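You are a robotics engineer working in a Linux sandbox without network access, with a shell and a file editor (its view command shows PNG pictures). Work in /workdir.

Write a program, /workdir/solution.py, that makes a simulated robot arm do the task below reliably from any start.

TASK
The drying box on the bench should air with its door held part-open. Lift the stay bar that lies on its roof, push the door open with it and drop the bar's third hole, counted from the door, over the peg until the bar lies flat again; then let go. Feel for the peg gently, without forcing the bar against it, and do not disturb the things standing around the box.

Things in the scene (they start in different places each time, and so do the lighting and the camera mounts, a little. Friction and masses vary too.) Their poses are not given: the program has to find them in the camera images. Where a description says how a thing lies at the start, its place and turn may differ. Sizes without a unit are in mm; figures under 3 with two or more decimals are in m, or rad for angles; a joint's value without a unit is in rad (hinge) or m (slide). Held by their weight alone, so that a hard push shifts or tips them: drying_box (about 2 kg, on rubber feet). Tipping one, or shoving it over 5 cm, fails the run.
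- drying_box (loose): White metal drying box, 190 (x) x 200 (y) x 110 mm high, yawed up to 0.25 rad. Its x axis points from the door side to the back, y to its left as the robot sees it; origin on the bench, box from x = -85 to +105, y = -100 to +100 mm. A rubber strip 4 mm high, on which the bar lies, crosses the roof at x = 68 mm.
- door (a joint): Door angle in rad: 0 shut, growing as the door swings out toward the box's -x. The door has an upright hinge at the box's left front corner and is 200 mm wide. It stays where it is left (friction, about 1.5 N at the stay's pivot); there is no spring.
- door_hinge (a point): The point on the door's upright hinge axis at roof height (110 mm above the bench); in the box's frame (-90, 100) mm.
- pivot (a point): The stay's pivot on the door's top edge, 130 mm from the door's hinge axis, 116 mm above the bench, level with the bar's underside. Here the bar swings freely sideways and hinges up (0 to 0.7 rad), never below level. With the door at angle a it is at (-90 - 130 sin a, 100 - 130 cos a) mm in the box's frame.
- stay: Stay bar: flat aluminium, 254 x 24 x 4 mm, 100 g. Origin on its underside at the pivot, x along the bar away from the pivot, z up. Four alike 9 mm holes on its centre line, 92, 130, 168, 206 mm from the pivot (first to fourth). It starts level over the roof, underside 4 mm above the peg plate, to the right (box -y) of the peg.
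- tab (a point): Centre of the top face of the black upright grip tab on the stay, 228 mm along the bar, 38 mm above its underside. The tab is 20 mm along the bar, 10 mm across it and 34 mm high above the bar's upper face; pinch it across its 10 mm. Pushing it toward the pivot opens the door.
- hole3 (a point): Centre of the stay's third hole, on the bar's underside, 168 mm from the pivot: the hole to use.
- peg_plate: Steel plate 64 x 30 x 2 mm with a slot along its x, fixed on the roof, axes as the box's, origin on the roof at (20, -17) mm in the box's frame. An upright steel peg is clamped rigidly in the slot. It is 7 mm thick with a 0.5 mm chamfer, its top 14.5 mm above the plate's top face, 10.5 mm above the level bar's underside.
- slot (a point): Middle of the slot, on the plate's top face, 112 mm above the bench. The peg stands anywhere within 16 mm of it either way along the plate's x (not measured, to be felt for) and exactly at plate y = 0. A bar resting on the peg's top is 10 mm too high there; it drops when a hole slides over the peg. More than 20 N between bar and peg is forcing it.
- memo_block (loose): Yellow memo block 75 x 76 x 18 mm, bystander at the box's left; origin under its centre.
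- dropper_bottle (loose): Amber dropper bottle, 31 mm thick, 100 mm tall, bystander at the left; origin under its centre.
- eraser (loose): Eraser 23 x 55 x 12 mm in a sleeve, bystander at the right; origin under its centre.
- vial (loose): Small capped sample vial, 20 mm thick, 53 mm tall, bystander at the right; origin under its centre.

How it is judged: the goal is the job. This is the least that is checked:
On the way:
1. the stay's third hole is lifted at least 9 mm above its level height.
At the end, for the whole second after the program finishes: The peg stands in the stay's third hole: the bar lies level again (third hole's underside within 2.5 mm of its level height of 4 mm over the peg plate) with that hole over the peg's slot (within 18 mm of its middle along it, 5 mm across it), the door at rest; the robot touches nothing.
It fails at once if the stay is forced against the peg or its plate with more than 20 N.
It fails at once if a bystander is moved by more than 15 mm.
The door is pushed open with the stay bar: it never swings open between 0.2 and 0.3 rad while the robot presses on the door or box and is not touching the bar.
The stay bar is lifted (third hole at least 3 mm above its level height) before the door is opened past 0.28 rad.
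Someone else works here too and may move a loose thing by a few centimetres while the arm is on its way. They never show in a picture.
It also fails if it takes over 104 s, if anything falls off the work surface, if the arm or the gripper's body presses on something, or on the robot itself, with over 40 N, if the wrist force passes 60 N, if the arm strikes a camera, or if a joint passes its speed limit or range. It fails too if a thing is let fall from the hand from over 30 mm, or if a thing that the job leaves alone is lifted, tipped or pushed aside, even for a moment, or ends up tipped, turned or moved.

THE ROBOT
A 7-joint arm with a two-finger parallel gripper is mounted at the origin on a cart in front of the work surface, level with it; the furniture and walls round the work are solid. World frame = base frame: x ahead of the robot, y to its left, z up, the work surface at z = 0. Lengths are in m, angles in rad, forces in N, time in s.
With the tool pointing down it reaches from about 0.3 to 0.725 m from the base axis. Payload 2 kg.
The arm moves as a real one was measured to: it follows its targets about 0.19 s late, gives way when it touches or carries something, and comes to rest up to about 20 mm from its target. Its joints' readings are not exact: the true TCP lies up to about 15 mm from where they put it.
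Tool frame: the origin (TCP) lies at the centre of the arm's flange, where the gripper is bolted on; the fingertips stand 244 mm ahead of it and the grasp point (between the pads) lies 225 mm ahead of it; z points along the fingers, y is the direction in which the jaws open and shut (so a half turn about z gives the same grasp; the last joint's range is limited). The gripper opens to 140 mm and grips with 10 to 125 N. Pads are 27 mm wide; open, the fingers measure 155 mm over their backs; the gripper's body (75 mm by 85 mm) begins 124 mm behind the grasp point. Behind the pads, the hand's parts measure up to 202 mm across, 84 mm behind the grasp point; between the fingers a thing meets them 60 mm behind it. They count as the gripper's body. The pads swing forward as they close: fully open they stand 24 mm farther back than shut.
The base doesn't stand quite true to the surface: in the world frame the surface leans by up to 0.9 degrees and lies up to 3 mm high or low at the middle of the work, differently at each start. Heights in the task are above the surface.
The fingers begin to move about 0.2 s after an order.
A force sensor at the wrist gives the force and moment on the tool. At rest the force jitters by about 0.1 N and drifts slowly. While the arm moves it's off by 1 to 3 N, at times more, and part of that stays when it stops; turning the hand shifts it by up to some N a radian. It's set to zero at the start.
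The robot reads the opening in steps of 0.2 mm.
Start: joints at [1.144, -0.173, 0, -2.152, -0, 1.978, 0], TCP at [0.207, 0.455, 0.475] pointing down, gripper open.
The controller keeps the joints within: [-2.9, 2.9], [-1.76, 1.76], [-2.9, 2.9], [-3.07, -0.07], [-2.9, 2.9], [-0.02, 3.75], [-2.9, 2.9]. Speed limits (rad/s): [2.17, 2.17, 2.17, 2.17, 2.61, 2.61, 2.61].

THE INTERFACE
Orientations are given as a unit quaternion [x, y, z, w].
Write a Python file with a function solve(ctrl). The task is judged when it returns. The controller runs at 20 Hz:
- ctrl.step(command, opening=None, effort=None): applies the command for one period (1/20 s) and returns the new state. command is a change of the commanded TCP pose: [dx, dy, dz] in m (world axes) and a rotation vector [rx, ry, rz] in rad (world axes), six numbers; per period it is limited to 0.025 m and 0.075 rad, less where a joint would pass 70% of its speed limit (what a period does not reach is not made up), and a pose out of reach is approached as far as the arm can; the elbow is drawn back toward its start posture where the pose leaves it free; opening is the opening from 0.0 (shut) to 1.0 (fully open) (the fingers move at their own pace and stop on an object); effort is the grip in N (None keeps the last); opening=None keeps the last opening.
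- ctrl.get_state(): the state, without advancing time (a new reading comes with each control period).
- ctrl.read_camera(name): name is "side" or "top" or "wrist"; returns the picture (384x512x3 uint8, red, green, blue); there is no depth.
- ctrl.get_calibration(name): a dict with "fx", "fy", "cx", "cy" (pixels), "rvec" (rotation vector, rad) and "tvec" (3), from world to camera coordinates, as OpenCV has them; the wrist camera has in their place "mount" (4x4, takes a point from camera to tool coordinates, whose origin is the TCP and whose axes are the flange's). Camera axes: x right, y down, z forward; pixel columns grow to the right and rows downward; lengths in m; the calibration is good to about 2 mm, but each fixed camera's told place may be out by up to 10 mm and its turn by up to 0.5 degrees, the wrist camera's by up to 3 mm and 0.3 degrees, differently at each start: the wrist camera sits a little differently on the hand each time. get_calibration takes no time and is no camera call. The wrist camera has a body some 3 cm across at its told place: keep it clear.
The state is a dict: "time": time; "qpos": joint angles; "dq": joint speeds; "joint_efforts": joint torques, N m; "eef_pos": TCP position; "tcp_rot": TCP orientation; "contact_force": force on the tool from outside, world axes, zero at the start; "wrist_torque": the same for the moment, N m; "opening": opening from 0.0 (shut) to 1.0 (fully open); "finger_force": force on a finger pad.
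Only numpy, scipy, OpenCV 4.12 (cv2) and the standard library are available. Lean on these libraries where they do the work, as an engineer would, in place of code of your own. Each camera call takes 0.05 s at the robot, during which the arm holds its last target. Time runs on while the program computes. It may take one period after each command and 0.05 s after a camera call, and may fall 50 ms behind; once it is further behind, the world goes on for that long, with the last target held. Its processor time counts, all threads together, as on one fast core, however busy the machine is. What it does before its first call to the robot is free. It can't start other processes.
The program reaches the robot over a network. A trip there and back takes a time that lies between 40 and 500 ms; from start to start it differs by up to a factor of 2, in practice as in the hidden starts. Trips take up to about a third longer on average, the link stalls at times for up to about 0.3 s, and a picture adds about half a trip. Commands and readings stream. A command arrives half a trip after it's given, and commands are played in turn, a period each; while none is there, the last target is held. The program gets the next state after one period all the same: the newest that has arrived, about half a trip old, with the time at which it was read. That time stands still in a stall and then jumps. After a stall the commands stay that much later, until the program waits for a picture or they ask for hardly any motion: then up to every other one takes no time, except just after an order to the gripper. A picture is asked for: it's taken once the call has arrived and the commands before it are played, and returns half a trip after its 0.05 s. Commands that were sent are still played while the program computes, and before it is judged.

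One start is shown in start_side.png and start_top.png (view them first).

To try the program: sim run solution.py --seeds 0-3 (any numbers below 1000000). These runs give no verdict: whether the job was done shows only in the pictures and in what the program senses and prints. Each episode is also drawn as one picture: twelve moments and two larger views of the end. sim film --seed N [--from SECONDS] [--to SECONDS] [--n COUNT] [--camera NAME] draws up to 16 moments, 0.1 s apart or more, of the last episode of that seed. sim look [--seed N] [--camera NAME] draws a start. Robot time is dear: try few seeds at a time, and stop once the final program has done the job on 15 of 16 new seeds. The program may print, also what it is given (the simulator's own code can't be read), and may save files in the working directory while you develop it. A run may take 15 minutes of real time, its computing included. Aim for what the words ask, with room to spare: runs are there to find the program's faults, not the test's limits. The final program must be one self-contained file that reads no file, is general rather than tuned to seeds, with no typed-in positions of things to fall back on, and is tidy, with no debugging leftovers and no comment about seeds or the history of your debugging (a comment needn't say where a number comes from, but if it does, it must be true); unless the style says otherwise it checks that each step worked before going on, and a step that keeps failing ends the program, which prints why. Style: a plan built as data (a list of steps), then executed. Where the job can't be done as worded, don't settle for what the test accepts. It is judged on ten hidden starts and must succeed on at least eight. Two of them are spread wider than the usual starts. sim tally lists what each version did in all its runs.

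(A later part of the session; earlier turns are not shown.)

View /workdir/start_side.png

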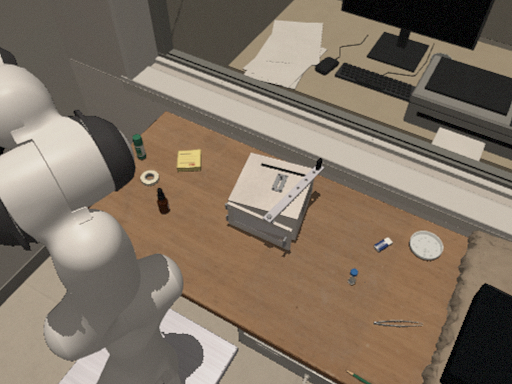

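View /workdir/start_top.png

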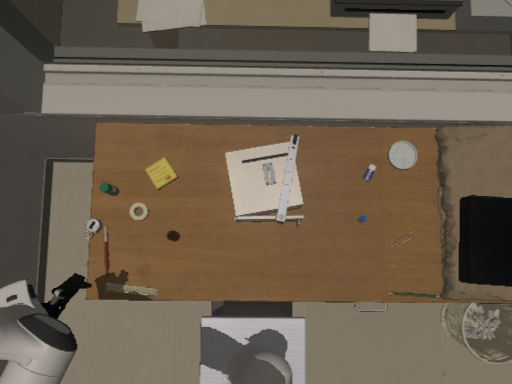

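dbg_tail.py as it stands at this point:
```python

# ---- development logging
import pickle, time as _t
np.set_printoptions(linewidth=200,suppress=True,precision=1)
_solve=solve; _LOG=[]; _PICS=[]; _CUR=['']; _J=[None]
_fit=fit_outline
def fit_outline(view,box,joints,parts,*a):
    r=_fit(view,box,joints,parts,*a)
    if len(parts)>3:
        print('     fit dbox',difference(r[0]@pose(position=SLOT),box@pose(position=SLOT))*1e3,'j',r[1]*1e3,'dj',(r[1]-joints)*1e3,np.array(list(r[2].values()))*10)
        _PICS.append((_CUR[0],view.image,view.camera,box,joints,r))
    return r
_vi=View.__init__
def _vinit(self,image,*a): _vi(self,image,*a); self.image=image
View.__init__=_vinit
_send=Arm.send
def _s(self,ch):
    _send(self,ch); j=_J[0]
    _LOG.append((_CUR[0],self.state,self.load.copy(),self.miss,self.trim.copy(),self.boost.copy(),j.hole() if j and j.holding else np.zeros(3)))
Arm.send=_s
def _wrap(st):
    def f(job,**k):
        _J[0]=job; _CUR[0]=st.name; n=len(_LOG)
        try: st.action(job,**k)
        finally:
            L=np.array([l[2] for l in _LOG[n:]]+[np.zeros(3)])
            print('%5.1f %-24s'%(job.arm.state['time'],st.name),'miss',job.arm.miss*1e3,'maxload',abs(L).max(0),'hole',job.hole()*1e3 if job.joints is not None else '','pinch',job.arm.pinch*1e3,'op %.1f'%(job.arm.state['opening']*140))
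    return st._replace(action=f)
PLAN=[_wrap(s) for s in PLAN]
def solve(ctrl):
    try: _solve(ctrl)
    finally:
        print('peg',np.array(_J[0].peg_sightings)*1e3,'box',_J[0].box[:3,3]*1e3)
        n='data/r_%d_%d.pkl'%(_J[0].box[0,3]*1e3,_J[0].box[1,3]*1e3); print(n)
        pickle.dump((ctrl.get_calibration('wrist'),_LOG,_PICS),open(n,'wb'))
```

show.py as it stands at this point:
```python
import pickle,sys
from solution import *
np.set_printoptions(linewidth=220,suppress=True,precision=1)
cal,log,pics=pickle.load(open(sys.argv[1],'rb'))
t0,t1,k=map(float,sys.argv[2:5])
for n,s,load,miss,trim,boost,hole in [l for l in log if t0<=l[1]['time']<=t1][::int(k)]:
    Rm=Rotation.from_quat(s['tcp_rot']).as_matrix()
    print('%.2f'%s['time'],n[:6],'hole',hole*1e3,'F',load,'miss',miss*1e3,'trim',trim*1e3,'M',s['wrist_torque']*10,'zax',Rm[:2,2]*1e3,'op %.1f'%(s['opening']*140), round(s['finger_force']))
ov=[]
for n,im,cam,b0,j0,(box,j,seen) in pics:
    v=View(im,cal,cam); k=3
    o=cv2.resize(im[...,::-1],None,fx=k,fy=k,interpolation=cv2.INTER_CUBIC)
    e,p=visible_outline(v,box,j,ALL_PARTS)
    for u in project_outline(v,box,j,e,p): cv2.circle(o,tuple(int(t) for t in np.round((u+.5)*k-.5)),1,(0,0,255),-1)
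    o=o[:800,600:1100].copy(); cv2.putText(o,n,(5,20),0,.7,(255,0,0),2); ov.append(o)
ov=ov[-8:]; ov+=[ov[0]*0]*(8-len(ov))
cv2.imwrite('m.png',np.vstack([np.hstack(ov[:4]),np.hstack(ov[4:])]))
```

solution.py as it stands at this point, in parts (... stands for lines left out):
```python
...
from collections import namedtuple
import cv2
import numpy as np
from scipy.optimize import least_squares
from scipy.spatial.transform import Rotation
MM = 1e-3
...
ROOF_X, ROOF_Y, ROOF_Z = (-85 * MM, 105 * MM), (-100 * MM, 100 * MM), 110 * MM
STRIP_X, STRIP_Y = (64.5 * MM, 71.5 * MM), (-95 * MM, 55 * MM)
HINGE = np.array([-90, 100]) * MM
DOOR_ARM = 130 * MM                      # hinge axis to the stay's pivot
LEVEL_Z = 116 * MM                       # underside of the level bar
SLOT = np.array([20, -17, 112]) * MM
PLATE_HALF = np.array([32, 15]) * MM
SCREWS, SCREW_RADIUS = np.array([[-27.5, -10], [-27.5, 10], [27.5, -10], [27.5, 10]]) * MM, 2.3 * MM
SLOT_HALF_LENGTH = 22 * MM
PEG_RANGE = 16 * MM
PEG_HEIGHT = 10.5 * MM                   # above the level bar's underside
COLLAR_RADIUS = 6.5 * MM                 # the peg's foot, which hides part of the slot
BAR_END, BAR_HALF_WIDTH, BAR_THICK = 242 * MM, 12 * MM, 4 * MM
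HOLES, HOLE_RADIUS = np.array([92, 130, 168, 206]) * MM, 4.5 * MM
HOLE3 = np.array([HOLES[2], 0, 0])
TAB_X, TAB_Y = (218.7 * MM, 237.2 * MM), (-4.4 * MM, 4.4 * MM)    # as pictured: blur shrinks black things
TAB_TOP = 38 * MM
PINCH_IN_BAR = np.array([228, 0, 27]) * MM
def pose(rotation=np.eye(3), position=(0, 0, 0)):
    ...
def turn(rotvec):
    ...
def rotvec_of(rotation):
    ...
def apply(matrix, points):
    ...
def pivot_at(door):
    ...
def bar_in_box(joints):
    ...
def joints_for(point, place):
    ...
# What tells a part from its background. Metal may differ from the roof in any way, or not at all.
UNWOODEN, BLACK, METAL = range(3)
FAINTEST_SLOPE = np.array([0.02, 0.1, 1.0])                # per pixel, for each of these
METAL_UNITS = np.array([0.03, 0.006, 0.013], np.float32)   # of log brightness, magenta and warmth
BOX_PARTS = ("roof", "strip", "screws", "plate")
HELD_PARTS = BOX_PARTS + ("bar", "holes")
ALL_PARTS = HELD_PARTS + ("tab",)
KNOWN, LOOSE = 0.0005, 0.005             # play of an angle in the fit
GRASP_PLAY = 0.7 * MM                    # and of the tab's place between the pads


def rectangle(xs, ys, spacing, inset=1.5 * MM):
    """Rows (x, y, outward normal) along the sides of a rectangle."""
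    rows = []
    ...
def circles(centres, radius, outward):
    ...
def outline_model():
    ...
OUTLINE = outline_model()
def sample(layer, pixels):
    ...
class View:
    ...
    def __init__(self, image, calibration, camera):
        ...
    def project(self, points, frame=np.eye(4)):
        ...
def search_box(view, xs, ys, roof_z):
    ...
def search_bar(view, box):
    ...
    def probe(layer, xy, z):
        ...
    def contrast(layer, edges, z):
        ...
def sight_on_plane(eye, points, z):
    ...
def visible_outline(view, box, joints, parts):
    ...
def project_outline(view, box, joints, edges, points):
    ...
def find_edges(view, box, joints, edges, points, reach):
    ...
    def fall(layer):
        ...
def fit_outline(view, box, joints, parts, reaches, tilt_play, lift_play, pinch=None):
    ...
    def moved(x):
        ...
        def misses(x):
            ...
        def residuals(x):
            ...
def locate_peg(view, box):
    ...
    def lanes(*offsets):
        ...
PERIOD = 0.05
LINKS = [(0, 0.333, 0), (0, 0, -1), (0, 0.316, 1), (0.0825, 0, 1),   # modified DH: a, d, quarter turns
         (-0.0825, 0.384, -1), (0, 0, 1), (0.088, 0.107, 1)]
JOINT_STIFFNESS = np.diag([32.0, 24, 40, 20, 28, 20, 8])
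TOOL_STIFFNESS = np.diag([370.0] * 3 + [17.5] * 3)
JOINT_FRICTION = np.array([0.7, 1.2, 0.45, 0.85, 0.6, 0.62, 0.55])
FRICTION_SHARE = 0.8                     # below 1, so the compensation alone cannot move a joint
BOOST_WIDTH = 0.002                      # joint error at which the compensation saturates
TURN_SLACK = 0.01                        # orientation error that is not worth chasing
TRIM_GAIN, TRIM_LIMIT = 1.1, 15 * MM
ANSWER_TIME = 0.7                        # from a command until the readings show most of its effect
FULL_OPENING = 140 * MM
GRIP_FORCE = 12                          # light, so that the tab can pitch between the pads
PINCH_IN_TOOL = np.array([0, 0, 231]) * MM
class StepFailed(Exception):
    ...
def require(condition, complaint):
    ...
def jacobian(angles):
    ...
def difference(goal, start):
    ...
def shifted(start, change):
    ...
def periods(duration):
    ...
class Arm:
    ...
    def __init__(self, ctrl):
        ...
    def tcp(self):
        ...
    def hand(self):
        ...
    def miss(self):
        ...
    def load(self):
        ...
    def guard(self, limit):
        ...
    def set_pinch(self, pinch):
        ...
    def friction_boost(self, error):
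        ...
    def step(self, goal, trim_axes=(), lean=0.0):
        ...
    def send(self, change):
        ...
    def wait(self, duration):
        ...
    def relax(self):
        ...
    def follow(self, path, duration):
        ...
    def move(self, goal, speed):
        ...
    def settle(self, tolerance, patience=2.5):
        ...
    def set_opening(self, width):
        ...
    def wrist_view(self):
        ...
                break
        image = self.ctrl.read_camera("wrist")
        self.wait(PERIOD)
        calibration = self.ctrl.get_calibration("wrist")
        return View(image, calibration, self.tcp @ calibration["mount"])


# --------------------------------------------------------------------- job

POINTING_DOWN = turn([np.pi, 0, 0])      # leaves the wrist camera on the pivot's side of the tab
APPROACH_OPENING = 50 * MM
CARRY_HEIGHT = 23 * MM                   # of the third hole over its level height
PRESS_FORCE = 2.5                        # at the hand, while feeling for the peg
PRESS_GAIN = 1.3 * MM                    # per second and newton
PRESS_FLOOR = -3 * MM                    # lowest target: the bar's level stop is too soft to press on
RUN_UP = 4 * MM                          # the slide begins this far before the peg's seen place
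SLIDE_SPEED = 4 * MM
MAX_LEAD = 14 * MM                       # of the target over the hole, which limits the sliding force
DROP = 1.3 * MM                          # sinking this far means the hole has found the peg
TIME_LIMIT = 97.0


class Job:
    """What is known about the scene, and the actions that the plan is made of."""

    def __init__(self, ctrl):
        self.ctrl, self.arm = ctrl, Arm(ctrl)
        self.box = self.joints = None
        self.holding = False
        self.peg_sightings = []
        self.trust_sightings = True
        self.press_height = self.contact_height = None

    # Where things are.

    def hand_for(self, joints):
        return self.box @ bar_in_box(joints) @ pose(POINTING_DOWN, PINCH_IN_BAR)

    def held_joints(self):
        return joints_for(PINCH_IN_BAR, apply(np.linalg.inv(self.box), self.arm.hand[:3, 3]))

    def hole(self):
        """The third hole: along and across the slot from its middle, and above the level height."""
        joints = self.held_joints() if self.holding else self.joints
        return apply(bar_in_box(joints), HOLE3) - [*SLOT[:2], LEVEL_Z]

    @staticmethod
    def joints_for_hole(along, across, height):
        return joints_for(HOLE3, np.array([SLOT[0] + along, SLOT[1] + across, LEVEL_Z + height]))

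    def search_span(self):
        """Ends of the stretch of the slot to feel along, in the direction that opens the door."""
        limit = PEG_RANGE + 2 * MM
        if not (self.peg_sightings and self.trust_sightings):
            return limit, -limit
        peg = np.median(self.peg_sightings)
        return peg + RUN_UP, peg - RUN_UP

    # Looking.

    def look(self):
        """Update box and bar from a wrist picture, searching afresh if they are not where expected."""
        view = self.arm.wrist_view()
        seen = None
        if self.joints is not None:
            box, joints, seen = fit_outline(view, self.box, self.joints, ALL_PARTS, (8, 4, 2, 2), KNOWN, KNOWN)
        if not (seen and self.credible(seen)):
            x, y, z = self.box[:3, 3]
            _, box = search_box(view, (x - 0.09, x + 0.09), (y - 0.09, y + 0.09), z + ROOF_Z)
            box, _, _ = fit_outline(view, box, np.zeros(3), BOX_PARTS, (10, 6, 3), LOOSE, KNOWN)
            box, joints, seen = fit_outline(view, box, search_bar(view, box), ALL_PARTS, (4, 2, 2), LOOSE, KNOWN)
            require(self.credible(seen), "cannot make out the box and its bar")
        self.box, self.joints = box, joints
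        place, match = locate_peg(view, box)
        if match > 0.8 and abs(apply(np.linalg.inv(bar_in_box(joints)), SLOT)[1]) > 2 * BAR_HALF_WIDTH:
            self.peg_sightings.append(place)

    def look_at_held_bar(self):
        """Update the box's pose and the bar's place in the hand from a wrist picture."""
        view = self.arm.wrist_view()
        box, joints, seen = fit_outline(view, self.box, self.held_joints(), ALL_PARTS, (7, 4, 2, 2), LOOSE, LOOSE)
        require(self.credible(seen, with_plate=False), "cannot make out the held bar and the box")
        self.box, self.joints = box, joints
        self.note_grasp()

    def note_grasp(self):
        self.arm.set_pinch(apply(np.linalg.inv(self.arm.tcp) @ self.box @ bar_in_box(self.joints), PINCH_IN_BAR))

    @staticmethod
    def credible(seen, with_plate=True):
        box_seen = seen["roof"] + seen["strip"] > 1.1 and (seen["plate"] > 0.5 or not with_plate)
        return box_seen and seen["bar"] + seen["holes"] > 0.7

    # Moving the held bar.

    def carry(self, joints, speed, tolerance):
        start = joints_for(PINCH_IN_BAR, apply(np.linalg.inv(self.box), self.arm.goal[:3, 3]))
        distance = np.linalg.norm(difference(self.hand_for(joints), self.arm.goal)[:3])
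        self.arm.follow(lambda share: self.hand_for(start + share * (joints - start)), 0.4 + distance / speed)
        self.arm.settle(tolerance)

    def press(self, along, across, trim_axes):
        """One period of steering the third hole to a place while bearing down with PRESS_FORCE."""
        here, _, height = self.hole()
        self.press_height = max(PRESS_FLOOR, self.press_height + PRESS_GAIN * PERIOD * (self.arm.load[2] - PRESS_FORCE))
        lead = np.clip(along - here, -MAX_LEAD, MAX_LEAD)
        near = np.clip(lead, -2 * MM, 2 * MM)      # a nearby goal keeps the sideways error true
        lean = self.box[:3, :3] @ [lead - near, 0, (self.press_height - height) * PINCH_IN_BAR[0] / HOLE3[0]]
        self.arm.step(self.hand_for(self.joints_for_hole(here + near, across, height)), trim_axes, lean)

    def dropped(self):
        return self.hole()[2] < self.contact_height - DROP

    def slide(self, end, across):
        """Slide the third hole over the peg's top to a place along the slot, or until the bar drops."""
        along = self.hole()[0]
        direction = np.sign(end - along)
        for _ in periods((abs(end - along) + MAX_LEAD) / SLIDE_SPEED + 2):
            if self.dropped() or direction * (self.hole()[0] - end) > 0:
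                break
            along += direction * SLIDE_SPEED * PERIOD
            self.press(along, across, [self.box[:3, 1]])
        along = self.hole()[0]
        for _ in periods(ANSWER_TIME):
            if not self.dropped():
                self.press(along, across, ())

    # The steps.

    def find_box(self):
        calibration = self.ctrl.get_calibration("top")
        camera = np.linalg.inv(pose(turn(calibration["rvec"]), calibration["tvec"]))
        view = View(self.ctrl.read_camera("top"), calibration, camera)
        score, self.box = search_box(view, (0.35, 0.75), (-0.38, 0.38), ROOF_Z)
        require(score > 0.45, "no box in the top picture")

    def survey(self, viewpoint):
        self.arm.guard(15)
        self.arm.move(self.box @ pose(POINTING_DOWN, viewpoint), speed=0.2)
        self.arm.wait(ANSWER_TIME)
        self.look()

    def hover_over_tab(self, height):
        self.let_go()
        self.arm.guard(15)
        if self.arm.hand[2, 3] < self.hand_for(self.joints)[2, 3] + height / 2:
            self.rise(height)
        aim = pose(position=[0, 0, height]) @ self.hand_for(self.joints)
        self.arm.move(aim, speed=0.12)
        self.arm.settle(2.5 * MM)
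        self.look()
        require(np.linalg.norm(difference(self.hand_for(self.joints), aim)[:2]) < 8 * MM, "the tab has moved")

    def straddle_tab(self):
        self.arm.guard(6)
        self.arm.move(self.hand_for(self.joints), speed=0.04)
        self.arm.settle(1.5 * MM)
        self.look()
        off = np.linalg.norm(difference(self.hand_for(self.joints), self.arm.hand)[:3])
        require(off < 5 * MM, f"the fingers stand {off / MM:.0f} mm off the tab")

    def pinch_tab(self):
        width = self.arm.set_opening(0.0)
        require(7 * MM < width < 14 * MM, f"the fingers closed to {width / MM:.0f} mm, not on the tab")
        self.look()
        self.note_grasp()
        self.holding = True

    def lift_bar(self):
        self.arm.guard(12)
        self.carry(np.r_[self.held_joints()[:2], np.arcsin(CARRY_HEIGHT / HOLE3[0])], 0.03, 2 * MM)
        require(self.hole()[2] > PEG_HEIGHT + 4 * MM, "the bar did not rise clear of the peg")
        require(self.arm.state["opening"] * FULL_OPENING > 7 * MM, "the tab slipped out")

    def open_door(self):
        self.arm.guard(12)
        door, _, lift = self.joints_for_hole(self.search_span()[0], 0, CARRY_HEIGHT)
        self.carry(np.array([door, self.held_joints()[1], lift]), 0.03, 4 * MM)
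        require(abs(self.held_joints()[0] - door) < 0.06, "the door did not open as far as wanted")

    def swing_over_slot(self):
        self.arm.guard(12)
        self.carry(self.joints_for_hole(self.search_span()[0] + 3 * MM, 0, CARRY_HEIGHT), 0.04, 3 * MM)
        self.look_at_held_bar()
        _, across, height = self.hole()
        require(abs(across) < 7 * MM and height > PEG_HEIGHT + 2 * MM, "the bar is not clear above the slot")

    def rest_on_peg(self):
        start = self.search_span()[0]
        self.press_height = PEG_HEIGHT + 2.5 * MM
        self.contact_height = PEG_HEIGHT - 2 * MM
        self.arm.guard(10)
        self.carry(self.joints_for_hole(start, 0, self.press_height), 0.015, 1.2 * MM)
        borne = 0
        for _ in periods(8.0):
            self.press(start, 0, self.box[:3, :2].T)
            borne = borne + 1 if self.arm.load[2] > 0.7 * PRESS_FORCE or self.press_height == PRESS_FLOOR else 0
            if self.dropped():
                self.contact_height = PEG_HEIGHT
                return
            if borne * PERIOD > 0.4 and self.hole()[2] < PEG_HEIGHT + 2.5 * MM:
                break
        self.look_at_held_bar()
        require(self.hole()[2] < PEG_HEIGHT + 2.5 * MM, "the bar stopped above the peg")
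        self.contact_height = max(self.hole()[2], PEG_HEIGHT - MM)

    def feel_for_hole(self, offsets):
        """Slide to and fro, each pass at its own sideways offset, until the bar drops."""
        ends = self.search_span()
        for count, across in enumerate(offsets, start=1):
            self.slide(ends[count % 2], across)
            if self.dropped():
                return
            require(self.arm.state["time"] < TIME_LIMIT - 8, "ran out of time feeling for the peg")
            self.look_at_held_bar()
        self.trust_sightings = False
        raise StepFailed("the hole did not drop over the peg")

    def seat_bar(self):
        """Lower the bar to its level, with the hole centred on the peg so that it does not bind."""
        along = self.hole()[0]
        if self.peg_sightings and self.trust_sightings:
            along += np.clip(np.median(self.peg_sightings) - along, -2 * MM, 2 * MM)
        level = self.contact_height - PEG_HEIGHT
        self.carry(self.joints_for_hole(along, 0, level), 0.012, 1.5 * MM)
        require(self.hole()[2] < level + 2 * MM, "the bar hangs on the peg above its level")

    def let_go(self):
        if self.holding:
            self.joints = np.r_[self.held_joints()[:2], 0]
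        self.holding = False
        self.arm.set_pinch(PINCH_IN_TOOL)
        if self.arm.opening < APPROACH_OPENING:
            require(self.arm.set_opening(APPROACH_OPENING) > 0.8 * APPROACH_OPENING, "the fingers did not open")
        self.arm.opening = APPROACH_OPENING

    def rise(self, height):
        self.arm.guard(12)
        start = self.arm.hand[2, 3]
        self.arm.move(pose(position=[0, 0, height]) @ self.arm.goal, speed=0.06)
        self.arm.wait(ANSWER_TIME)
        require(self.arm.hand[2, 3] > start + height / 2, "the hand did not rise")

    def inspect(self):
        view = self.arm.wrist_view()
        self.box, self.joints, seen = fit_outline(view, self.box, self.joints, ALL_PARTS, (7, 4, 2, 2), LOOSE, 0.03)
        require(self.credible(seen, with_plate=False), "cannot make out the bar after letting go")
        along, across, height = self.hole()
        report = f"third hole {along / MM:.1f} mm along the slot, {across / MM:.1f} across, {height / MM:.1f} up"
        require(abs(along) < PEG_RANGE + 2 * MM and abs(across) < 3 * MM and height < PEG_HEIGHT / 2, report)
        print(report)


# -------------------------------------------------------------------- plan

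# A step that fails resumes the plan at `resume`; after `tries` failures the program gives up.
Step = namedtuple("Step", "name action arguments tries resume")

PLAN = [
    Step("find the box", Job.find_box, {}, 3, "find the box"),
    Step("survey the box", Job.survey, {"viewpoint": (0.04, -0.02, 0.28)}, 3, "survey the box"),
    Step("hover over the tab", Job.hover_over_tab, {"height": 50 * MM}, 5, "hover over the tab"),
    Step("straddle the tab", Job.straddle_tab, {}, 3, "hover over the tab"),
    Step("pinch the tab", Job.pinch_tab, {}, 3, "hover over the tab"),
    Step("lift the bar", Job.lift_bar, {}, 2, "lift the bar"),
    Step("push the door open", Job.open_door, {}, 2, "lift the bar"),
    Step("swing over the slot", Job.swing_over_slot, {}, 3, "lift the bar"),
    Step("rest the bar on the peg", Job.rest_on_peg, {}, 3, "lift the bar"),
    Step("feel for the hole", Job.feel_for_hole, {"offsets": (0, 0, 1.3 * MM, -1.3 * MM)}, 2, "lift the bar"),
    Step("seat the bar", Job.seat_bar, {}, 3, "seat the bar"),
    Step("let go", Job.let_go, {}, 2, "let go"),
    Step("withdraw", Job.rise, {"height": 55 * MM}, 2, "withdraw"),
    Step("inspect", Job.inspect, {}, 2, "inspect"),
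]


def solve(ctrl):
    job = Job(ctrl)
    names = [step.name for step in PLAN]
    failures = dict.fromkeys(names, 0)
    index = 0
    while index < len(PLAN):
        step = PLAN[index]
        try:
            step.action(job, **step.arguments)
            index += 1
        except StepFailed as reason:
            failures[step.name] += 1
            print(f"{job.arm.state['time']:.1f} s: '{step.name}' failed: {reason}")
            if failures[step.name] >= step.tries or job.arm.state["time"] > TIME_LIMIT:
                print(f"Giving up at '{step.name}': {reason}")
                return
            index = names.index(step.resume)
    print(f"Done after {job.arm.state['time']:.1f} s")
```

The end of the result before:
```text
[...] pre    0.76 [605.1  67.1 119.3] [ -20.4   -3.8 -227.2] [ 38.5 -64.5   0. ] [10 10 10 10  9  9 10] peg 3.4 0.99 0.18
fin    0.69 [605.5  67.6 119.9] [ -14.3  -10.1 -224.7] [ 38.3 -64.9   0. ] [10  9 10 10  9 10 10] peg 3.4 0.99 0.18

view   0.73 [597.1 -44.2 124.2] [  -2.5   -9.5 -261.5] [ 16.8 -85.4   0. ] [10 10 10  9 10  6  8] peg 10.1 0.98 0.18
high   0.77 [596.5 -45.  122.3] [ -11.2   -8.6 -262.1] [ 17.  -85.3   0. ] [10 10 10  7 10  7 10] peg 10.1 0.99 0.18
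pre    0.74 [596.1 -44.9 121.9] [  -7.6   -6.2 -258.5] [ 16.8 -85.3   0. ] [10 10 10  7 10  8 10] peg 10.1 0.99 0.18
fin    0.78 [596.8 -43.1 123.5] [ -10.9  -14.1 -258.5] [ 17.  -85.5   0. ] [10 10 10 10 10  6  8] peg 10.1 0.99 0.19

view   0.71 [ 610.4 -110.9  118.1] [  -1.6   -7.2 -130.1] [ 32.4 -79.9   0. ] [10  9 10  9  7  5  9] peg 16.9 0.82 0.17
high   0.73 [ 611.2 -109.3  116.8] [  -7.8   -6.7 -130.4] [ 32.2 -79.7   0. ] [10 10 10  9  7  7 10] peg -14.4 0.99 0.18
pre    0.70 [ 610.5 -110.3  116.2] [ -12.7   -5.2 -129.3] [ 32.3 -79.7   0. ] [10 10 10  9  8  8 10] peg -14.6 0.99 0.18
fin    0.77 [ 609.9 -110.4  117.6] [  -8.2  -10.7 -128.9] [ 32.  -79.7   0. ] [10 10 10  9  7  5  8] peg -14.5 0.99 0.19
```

```bash
cd /workdir; python3 - <<'E'
s=open('solution.py').read()
s=s[:s.index("# --------------------------------------------------------------------- job")]
s=s.replace("KNOWN, LOOSE = 0.0005, 0.005             # play","KNOWN, LOOSE, FREE = 0.0005, 0.005, 0.03  # play")
s+='''# --------------------------------------------------------------------- job

POINTING_DOWN = turn([np.pi, 0, 0])      # leaves the wrist camera on the pivot's side of the tab
APPROACH_OPENING = 50 * MM
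CARRY_HEIGHT = 23 * MM                   # of the third hole over its level height
SINK = 5 * MM                            # of the target under the hole, which sets the pressing force
MAX_LEAD = 14 * MM                       # of the target ahead of the hole, which limits the sliding force
RUN_UP = 4.5 * MM                        # the slide begins this far before the peg's seen place
SLIDE_SPEED = 4 * MM
DROP = 1.3 * MM                          # sinking this far means the hole has found the peg
TIME_LIMIT = 100.0


class Job:
    """What is known about the scene, and the actions that the plan is made of."""

    def __init__(self, ctrl):
        self.ctrl, self.arm = ctrl, Arm(ctrl)
        self.box = self.joints = None
        self.holding = False
        self.surveys = 0
        self.peg_sightings = []
        self.level = 0.0                 # the height that hole() gives for the level bar

    # Where things are.

    def hand_for(self, joints):
        return self.box @ bar_in_box(joints) @ pose(POINTING_DOWN, PINCH_IN_BAR)

    def joints_at(self, hand):
        return joints_for(PINCH_IN_BAR, apply(np.linalg.inv(self.box), hand[:3, 3]))

    def hole(self):
        """The third hole: along and across the slot from its middle, and above the level height."""
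        joints = self.joints_at(self.arm.hand) if self.holding else self.joints
        return apply(bar_in_box(joints), HOLE3) - [*SLOT[:2], LEVEL_Z]

    @staticmethod
    def joints_for_hole(along, across, height):
        return joints_for(HOLE3, np.array([SLOT[0] + along, SLOT[1] + across, LEVEL_Z + height]))

    def seen_peg(self):
        """The peg's place along the slot if at least two pictures agree on it, else None."""
        if self.peg_sightings:
            place = np.median(self.peg_sightings)
            if np.sum(abs(np.array(self.peg_sightings) - place) < 1.5 * MM) >= 2:
                return place
        return None

    def search_span(self):
        """Ends of the stretch of the slot to feel along, in the direction that opens the door."""
        peg = self.seen_peg()
        if peg is None:
            return PEG_RANGE + 2 * MM, -PEG_RANGE - 2 * MM
        return peg + RUN_UP, peg - RUN_UP

    # Looking.

    @staticmethod
    def box_shows(seen):
        return seen["roof"] > 0.5 and seen["strip"] > 0.5

    def scene_shows(self, seen):
        return self.box_shows(seen) and seen["screws"] + seen["plate"] > 0.5 and seen["tab"] > 0.55

    def look(self):
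        """Update box, bar and peg from a wrist picture, searching afresh if they are not where expected."""
        view = self.arm.wrist_view()
        seen = None
        if self.joints is not None:
            box, joints, seen = fit_outline(view, self.box, self.joints, ALL_PARTS, (7, 4, 2, 2), LOOSE, KNOWN)
        if not (seen and self.scene_shows(seen)):
            x, y, z = self.box[:3, 3]
            _, box = search_box(view, (x - 0.09, x + 0.09), (y - 0.09, y + 0.09), z + ROOF_Z)
            box, _, _ = fit_outline(view, box, np.zeros(3), BOX_PARTS, (10, 6, 3), LOOSE, KNOWN)
            box, joints, seen = fit_outline(view, box, search_bar(view, box), ALL_PARTS, (5, 3, 2, 2), LOOSE, KNOWN)
            require(self.scene_shows(seen), "cannot make out the box and its bar")
        self.box, self.joints = box, joints
        place, match = locate_peg(view, box)
        if match > 0.9 and abs(apply(np.linalg.inv(bar_in_box(joints)), SLOT)[1]) > 2 * BAR_HALF_WIDTH:
            self.peg_sightings.append(place)

    def look_at_held_bar(self, lift_play=FREE):
        """Update the box's pose and the bar's place in the hand from a wrist picture."""
        view = self.arm.wrist_view()
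        joints = self.joints_at(self.arm.hand) if lift_play == FREE else self.joints
        box, joints, seen = fit_outline(view, self.box, joints, HELD_PARTS, (6, 4, 2, 2), LOOSE, lift_play,
                                        pinch=self.arm.hand[:3, 3])
        require(self.box_shows(seen), "cannot make out the box under the held bar")
        self.box, self.joints = box, joints
        self.arm.set_pinch(apply(np.linalg.inv(self.arm.tcp) @ box @ bar_in_box(joints), PINCH_IN_BAR))

    # Moving the held bar.

    def carry(self, joints, speed, tolerance):
        start = self.joints_at(self.arm.goal)
        distance = np.linalg.norm(difference(self.hand_for(joints), self.arm.goal)[:3])
        self.arm.follow(lambda share: self.hand_for(start + share * (joints - start)), 0.4 + distance / speed)
        self.arm.settle(tolerance)

    def press(self, along, across, trim_axes=()):
        """One period of steering the third hole to a place while leaning lightly on whatever is under it.

        The target never goes below level, as the bar's stop there is too soft to lean on.
        """
        here, _, height = self.hole()
        pull = np.array([np.clip(along - here, -MAX_LEAD, MAX_LEAD), 0, max(self.level - height, -SINK)])
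        near = np.clip(pull, [-2 * MM, 0, -1.2 * MM], 2 * MM)    # a nearby goal keeps the sideways error true
        goal = self.hand_for(self.joints_for_hole(here + near[0], across, height + near[2]))
        lean = self.box[:3, :3] @ ((pull - near) * [1, 1, PINCH_IN_BAR[0] / HOLE3[0]])
        self.arm.step(goal, trim_axes, lean)

    def lower(self, along, across, trim_axes=()):
        """Let the bar down until it stops, on the peg's top or at its level."""
        height = np.inf
        for _ in range(8):
            for _ in periods(ANSWER_TIME if np.isfinite(height) else 2 * ANSWER_TIME):
                self.press(along, across, trim_axes)
            before, height = height, self.hole()[2]
            if before - height < 0.3 * MM:
                break

    def slide(self, end, across):
        """Slide the third hole over the peg's top toward a place along the slot; True once the bar drops."""
        along, _, height = self.hole()
        sunk = max(min(height, self.level + PEG_HEIGHT) - DROP, self.level + PEG_HEIGHT / 2)
        direction = np.sign(end - along)
        for _ in periods((abs(end - along) + MAX_LEAD) / SLIDE_SPEED + 2):
            here, _, height = self.hole()
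            if height < sunk:
                return True
            if direction * (here - end) > 0 or self.arm.state["time"] > TIME_LIMIT:
                break
            along += direction * SLIDE_SPEED * PERIOD
            self.press(along, across, [self.box[:3, 1]])
        for _ in periods(ANSWER_TIME):
            self.press(here, across)
        return self.hole()[2] < sunk

    # The steps.

    def find_box(self):
        calibration = self.ctrl.get_calibration("top")
        camera = np.linalg.inv(pose(turn(calibration["rvec"]), calibration["tvec"]))
        view = View(self.ctrl.read_camera("top"), calibration, camera)
        score, self.box = search_box(view, (0.35, 0.75), (-0.38, 0.38), ROOF_Z)
        require(score > 0.45, "no box in the top picture")

    def survey(self, viewpoints, tilt):
        """Look from the next viewpoint, tilted so that the fingers do not hide the tab."""
        viewpoint = viewpoints[self.surveys % len(viewpoints)]
        self.surveys += 1
        self.arm.guard(15)
        self.arm.move(self.box @ pose(turn([0, -tilt, 0]) @ POINTING_DOWN, viewpoint), speed=0.2)
        self.arm.wait(ANSWER_TIME)
        self.look()

    def hover_over_tab(self, height):
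        self.let_go()
        if self.arm.hand[2, 3] < self.hand_for(self.joints)[2, 3] + height / 2:
            self.rise(height)
        self.arm.guard(15)
        aim = pose(position=[0, 0, height]) @ self.hand_for(self.joints)
        self.arm.move(aim, speed=0.12)
        self.arm.settle(3 * MM)
        self.look()
        require(np.linalg.norm(difference(self.hand_for(self.joints), aim)[:2]) < 8 * MM, "the tab has moved")

    def straddle_tab(self):
        self.arm.guard(6)
        self.arm.move(self.hand_for(self.joints), speed=0.04)
        self.arm.settle(1.5 * MM)
        self.look()
        off = np.linalg.norm(difference(self.hand_for(self.joints), self.arm.hand)[:3])
        require(off < 5 * MM, f"the fingers stand {off / MM:.0f} mm off the tab")

    def pinch_tab(self):
        self.arm.set_opening(0.0)
        self.require_tab()
        self.look_at_held_bar(KNOWN)
        self.holding = True

    def require_tab(self):
        width = self.arm.state["opening"] * FULL_OPENING
        require(7 * MM < width < 14 * MM, f"the fingers are {width / MM:.0f} mm apart, not on the tab")

    def lift_bar(self):
        self.arm.guard(12)
        door, swing, _ = self.joints_at(self.arm.hand)
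        self.carry(np.array([door, swing, np.arcsin(CARRY_HEIGHT / HOLE3[0])]), 0.03, 3 * MM)
        self.require_tab()
        require(self.hole()[2] > PEG_HEIGHT + 6 * MM, "the bar did not rise clear of the peg")

    def open_door(self):
        self.arm.guard(12)
        door, _, lift = self.joints_for_hole(self.search_span()[0] + RUN_UP, 0, CARRY_HEIGHT)
        self.carry(np.array([door, self.joints_at(self.arm.hand)[1], lift]), 0.03, 6 * MM)
        self.require_tab()
        require(abs(self.joints_at(self.arm.hand)[0] - door) < 0.08, "the door did not open as far as wanted")

    def swing_over_slot(self):
        self.arm.guard(12)
        self.carry(self.joints_for_hole(self.search_span()[0] + RUN_UP, 0, CARRY_HEIGHT), 0.04, 6 * MM)
        self.look_at_held_bar()
        _, across, height = self.hole()
        require(abs(across) < 8 * MM and height > PEG_HEIGHT + 2 * MM, "the bar is not clear above the slot")

    def rest_on_peg(self):
        start = self.search_span()[0]
        self.arm.guard(10)
        self.level = 0.0
        self.carry(self.joints_for_hole(start, 0, PEG_HEIGHT + 4 * MM), 0.015, 1.5 * MM)
        self.lower(start, 0, [self.box[:3, 1]])
        self.look_at_held_bar()
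        excess = self.hole()[2] - PEG_HEIGHT
        require(excess < 3.5 * MM, "the bar stopped above the peg")
        if excess > -2.5 * MM:           # borne by the peg, whose known height corrects the pictures'
            self.level = min(excess, 1.5 * MM)

    def feel_for_hole(self, offsets):
        """Slide to and fro, each pass at its own sideways offset, until the bar drops."""
        for across in offsets:
            far_end = max(self.search_span(), key=lambda end: abs(end - self.hole()[0]))
            if self.slide(far_end, across):
                return
            require(self.arm.state["time"] < TIME_LIMIT - 10, "ran out of time feeling for the peg")
            self.look_at_held_bar()
        self.peg_sightings = []
        raise StepFailed("the hole did not drop over the peg")

    def seat_bar(self):
        """Lower the bar to its level, with the hole centred on the peg so that it does not bind."""
        along, peg = self.hole()[0], self.seen_peg()
        if peg is not None:
            along += np.clip(peg - along, -2 * MM, 2 * MM)
        self.lower(along, 0)
        require(self.hole()[2] < self.level + 2.5 * MM, "the bar hangs on the peg above its level")

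    def let_go(self):
        if self.holding:
            self.joints = np.r_[self.joints_at(self.arm.hand)[:2], 0]
        self.holding = False
        self.arm.set_pinch(PINCH_IN_TOOL)
        if self.arm.opening < APPROACH_OPENING or self.arm.state["opening"] < 0.2:
            require(self.arm.set_opening(APPROACH_OPENING) > 0.8 * APPROACH_OPENING, "the fingers did not open")
        self.arm.opening = APPROACH_OPENING

    def rise(self, height):
        self.arm.guard(12)
        start = self.arm.hand[2, 3]
        self.arm.move(pose(position=[0, 0, height]) @ self.arm.goal, speed=0.06)
        self.arm.wait(ANSWER_TIME)
        require(self.arm.hand[2, 3] > start + height / 2, "the hand did not rise")

    def look_at_result(self):
        view = self.arm.wrist_view()
        box, joints, seen = fit_outline(view, self.box, self.joints, ALL_PARTS, (7, 4, 2, 2), LOOSE, FREE)
        require(self.box_shows(seen) and seen["tab"] > 0.4, "cannot make out the bar after letting go")
        self.box, self.joints = box, joints

    def check_result(self):
        along, across, height = self.hole()
        report = f"third hole {along / MM:.1f} mm along the slot, {across / MM:.1f} across, {height / MM:.1f} up"
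        require(abs(along) < PEG_RANGE + 2.5 * MM and abs(across) < 3 * MM and height < 4 * MM, report)
        print(report)


# -------------------------------------------------------------------- plan

# A step that fails resumes the plan at the step `resume`. The program gives up when a step has failed
# `tries` times, or when the time left is less than the rest of the plan `needs` from there.
Step = namedtuple("Step", "name action arguments tries resume needs")

VIEWPOINTS = [(0.085, -0.05, 0.29), (0.07, -0.10, 0.32), (0.07, 0.0, 0.33)]    # hand, in the box's frame
PASS_OFFSETS = (0, 0, 1.5 * MM, -1.5 * MM)

PLAN = [
    Step("find the box", Job.find_box, {}, 3, "find the box", 55),
    Step("survey", Job.survey, {"viewpoints": VIEWPOINTS, "tilt": 0.22}, 4, "survey", 50),
    Step("hover over the tab", Job.hover_over_tab, {"height": 50 * MM}, 5, "hover over the tab", 45),
    Step("straddle the tab", Job.straddle_tab, {}, 3, "hover over the tab", 40),
    Step("pinch the tab", Job.pinch_tab, {}, 3, "hover over the tab", 35),
    Step("lift the bar", Job.lift_bar, {}, 2, "lift the bar", 28),
    Step("push the door open", Job.open_door, {}, 2, "lift the bar", 26),
    Step("swing over the slot", Job.swing_over_slot, {}, 3, "lift the bar", 24),
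    Step("rest the bar on the peg", Job.rest_on_peg, {}, 3, "lift the bar", 20),
    Step("feel for the hole", Job.feel_for_hole, {"offsets": PASS_OFFSETS}, 2, "feel for the hole", 14),
    Step("seat the bar", Job.seat_bar, {}, 3, "feel for the hole", 8),
    Step("let go", Job.let_go, {}, 2, "let go", 4),
    Step("withdraw", Job.rise, {"height": 55 * MM}, 2, "withdraw", 3),
    Step("look at the result", Job.look_at_result, {}, 2, "look at the result", 2),
    Step("check the result", Job.check_result, {}, 2, "hover over the tab", 0),
]


def solve(ctrl):
    job = Job(ctrl)
    names = [step.name for step in PLAN]
    failures = dict.fromkeys(names, 0)
    index = 0
    while index < len(PLAN):
        step = PLAN[index]
        try:
            step.action(job, **step.arguments)
            index += 1
        except StepFailed as reason:
            now = job.arm.state["time"]
            print(f"{now:.1f} s: '{step.name}' failed: {reason}")
            failures[step.name] += 1
            index = names.index(step.resume)
            if failures[step.name] >= step.tries or now + PLAN[index].needs > TIME_LIMIT:
                print(f"Giving up at '{step.name}', out of tries or time: {reason}")
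                return
    print(f"Done after {job.arm.state['time']:.1f} s")
'''
open('solution.py','w').write(s)
d=open('dbg_tail.py').read()
d=d.replace("parts,*a):\n    r=_fit(view,box,joints,parts,*a)","parts,*a,**k):\n    r=_fit(view,box,joints,parts,*a,**k)").replace("len(parts)>3","len(parts)>4").replace("'j',r[1]*1e3,'dj',(r[1]-joints)*1e3,np.array(list(r[2].values()))*10","'dj',(r[1]-joints)*1e3,(np.array(list(r[2].values()))*10).round().astype(int)")
open('dbg_tail.py','w').write(d)
E
sed -i 's/visible_outline(v,box,j,ALL_PARTS)/visible_outline(v,box,j,tuple(seen))/' show.py
cat solution.py dbg_tail.py > dbg.py; sim run dbg.py --seeds 5,15
```

```text
seed 5: ran (46.01 s, 0.38 s of it while the program computed)
  peaks (forces smoothed over 0.04 s; joint_speed as a share of its limit): {'wrist_N': 4.82, 'joint_speed': 0.22}
  printed:
      0.0 find the box             miss [0. 0. 0.] maxload [0. 0. 0.] hole  pinch [  0.   0. 231.] op 140.0
         fit dbox [-0.1 -0.   0.1 -1.1 -2.3  0.4] dj [-8.7  2.4  0. ] [10 10 10  9  8  6 10]
      7.5 survey                   miss [-4.2 -2.5  5.4] maxload [1.2 1.  1.3] hole [ 32.1 -79.7   0. ] pinch [  0.   0. 231.] op 140.0
         fit dbox [ 0.1  0.4 -1.5 -4.8 -0.2  0.1] dj [-1.6  0.2  0. ] [10 10 10  9  8  6 10]
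     12.6 hover over the tab       miss [ 0.1  0.2 -0.4] maxload [0.8 1.1 0.6] hole [ 32.3 -79.7   0. ] pinch [  0.   0. 231.] op 49.9
         fit dbox [ 0.2  1.2 -0.5 -3.6 -0.4  0.4] dj [ 0.6 -0.6  0. ] [10 10 10  9  8  6 10]
     17.6 straddle the tab         miss [-0.9 -0.   0.3] maxload [0.5 0.3 0.5] hole [ 32.2 -79.7   0. ] pinch [  0.   0. 231.] op 49.9
         fit dbox [-0.  -0.   0.  -0.1  0.4  0.2] dj [-6.  -0.8 -0. ] [10 10 10  8  8  5]
     19.2 pinch the tab            miss [-1.4 -0.8  0.2] maxload [0.2 0.4 0.3] hole [ 33.  -79.9   0. ] pinch [ -0.6   0.1 230.9] op 9.3
     21.4 lift the bar             miss [-0.3  1.8  1.3] maxload [1.3 0.8 0.9] hole [ 32.1 -80.6  22. ] pinch [ -0.6   0.1 230.9] op 9.3
     24.3 push the door open       miss [-4.   4.2 -1.2] maxload [1.5 1.2 0.7] hole [-15.1 -68.8  23.9] pinch [ -0.6   0.1 230.9] op 9.3
         fit dbox [ 0.2  0.   1.9  3.5 -4.1 -0.6] dj [ 7.9 -1.6 -9.5] [ 9 10  0 10  8  8]
     28.7 swing over the slot      miss [0.4 1.1 0.6] maxload [1.7 1.8 0.7] hole [-6.4 -0.6 21. ] pinch [ -1.    0.3 230.9] op 9.3
         fit dbox [-0.5 -0.2 -0.3  0.5 -1.9  0.1] dj [-3.6  2.8  0.5] [ 9 10  0 10  8  9]
     34.8 rest the bar on the peg  miss [ 2.2 -0.5 -1.6] maxload [2.3 0.9 3. ] hole [-11.4   0.6  11.1] pinch [ -1.2   0.2 230.9] op 9.3
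     38.0 feel for the hole        miss [-0.2  0.1  0.1] maxload [3.6 1.2 3.5] hole [-15.3  -0.1   8.8] pinch [ -1.2   0.2 230.9] op 9.3
     40.8 seat the bar             miss [ 1.3 -0.2  0.7] maxload [4.9 0.6 1.4] hole [-15.8   0.2   0.2] pinch [ -1.2   0.2 230.9] op 9.3
     41.8 let go                   miss [ 4.2 -0.1  1.3] maxload [1.3 0.3 0.6] hole [-15.8   0.2   0. ] pinch [  0.   0. 231.] op 49.9
     43.8 withdraw                 miss [4.4 0.4 0.6] maxload [0.6 0.3 0.7] hole [-15.8   0.2   0. ] pinch [  0.   0. 231.] op 49.9
         fit dbox [-0.1 -1.4  0.2 -2.3 -1.6 -1.5] dj [-1.4  1.3 -1.8] [10  9  0 10  9  9 10]
     44.5 look at the result       miss [4.4 0.4 0.6] maxload [0.4 0.  0.2] hole [-15.6   0.4  -0.3] pinch [  0.   0. 231.] op 49.9
    third hole -15.6 mm along the slot, 0.4 across, -0.3 up
     44.5 check the result         miss [4.4 0.4 0.6] maxload [0. 0. 0.] hole [-15.6   0.4  -0.3] pinch [  0.   0. 231.] op 49.9
    Done after 44.5 s
    peg [-14.4 -14.4] box [594.3 -92.3   5.1]
    data/r_594_-92.pkl
seed 15: ran (47.87 s, 0.44 s of it while the program computed)
  peaks (forces smoothed over 0.04 s; joint_speed as a share of its limit): {'wrist_N': 5.33, 'joint_speed': 0.21}
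  printed:
      0.0 find the box             miss [0. 0. 0.] maxload [0. 0. 0.] hole  pinch [  0.   0. 231.] op 140.0
         fit dbox [-0.1  0.   0.  -2.8 -5.4  0.8] dj [-5.8 -7.9  0. ] [10 10 10  8  7  6 10]
      5.9 survey                   miss [-1.4  2.6  4.1] maxload [0.9 1.2 0.6] hole [ 44.4 -61.5   0. ] pinch [  0.   0. 231.] op 140.0
         fit dbox [-1.9 -0.6 -2.6 -7.2  0.5  1.1] dj [-1.6  0.4  0. ] [10 10 10  8  8  9 10]
     11.4 hover over the tab       miss [ 0.2  0.6 -2.2] maxload [0.5 0.8 0.5] hole [ 44.6 -61.4   0. ] pinch [  0.   0. 231.] op 49.9
         fit dbox [-0.1  1.5  0.1 -2.9 -0.1  1.5] dj [ 1.2 -0.6  0. ] [10 10 10  6  8  9 10]
     16.9 straddle the tab         miss [-1.1 -0.6  0.3] maxload [0.3 0.6 0.6] hole [ 44.4 -61.5   0. ] pinch [  0.   0. 231.] op 49.9
         fit dbox [ 0.  -0.1 -0.1 -0.5  3.1  1.2] dj [-2.8 -8.9 -0.1] [10 10 10  6  7  7]
     18.6 pinch the tab            miss [-1.9 -1.8  0. ] maxload [0.4 0.5 0.1] hole [ 44.4 -63.   -0. ] pinch [ -1.1   3.  230.8] op 9.3
     20.8 lift the bar             miss [-0.5  1.4  2. ] maxload [1.7 0.6 0.7] hole [ 43.4 -63.4  21.5] pinch [ -1.1   3.  230.8] op 9.3
     23.5 push the door open       miss [-4.7  3.4 -0.6] maxload [2.  1.3 0.9] hole [ 20.5 -61.   23.4] pinch [ -1.1   3.  230.8] op 9.3
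         fit dbox [ 1.2  1.3  1.7  3.8 -5.8 -2. ] dj [ 11.1 -11.  -10.3] [10 10  0  4  8 10]
     27.5 swing over the slot      miss [ 0.2 -0.4 -0.2] maxload [0.6 0.9 0.5] hole [21.2 -1.2 21.4] pinch [ -1.3   3.9 231. ] op 9.3
         fit dbox [-0.1 -0.2 -0.4  2.3 -2.8  0.5] dj [-0.7  1.2  0.7] [10 10  0  7  8  9]
     33.5 rest the bar on the peg  miss [ 0.5  0.3 -1.6] maxload [1.5 0.9 3.5] hole [17.9 -0.1 12.8] pinch [ -1.4   3.9 231.1] op 9.3
     39.2 feel for the hole        miss [-0.6 -0.4 -0.3] maxload [1.8 1.2 4.4] hole [ 1.2  0.3 10.1] pinch [ -1.4   3.9 231.1] op 9.3
     42.6 seat the bar             miss [0.3 0.2 1.6] maxload [2.1 0.6 1.3] hole [ 0.7 -0.2  0.3] pinch [ -1.4   3.9 231.1] op 9.3
     43.6 let go                   miss [3.2 0.  2.4] maxload [1.7 0.4 1.3] hole [ 0.7 -0.2  0. ] pinch [  0.   0. 231.] op 49.9
     45.6 withdraw                 miss [3.4 0.6 1.6] maxload [0.3 0.5 0.6] hole [ 0.7 -0.2  0. ] pinch [  0.   0. 231.] op 49.9
         fit dbox [ 0.1 -1.8  0.2 -1.7 -1.3 -1.4] dj [-2.   2.9 -1.1] [10 10  0  6  8  8 10]
     46.3 look at the result       miss [3.4 0.6 1.6] maxload [0.2 0.4 0.2] hole [ 1.   0.2 -0.2] pinch [  0.   0. 231.] op 49.9
    third hole 1.0 mm along the slot, 0.2 across, -0.2 up
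     46.3 check the result         miss [3.4 0.6 1.6] maxload [0. 0. 0.] hole [ 1.   0.2 -0.2] pinch [  0.   0. 231.] op 49.9
    Done after 46.3 s
    peg [16.1  2.3] box [561.6 -35.    6.7]
    data/r_561_-35.pkl
seed 5 drawn, picture: /workdir/pics/film_9_5.png
seed 15 drawn, picture: /workdir/pics/film_9_15.png
2 run
```

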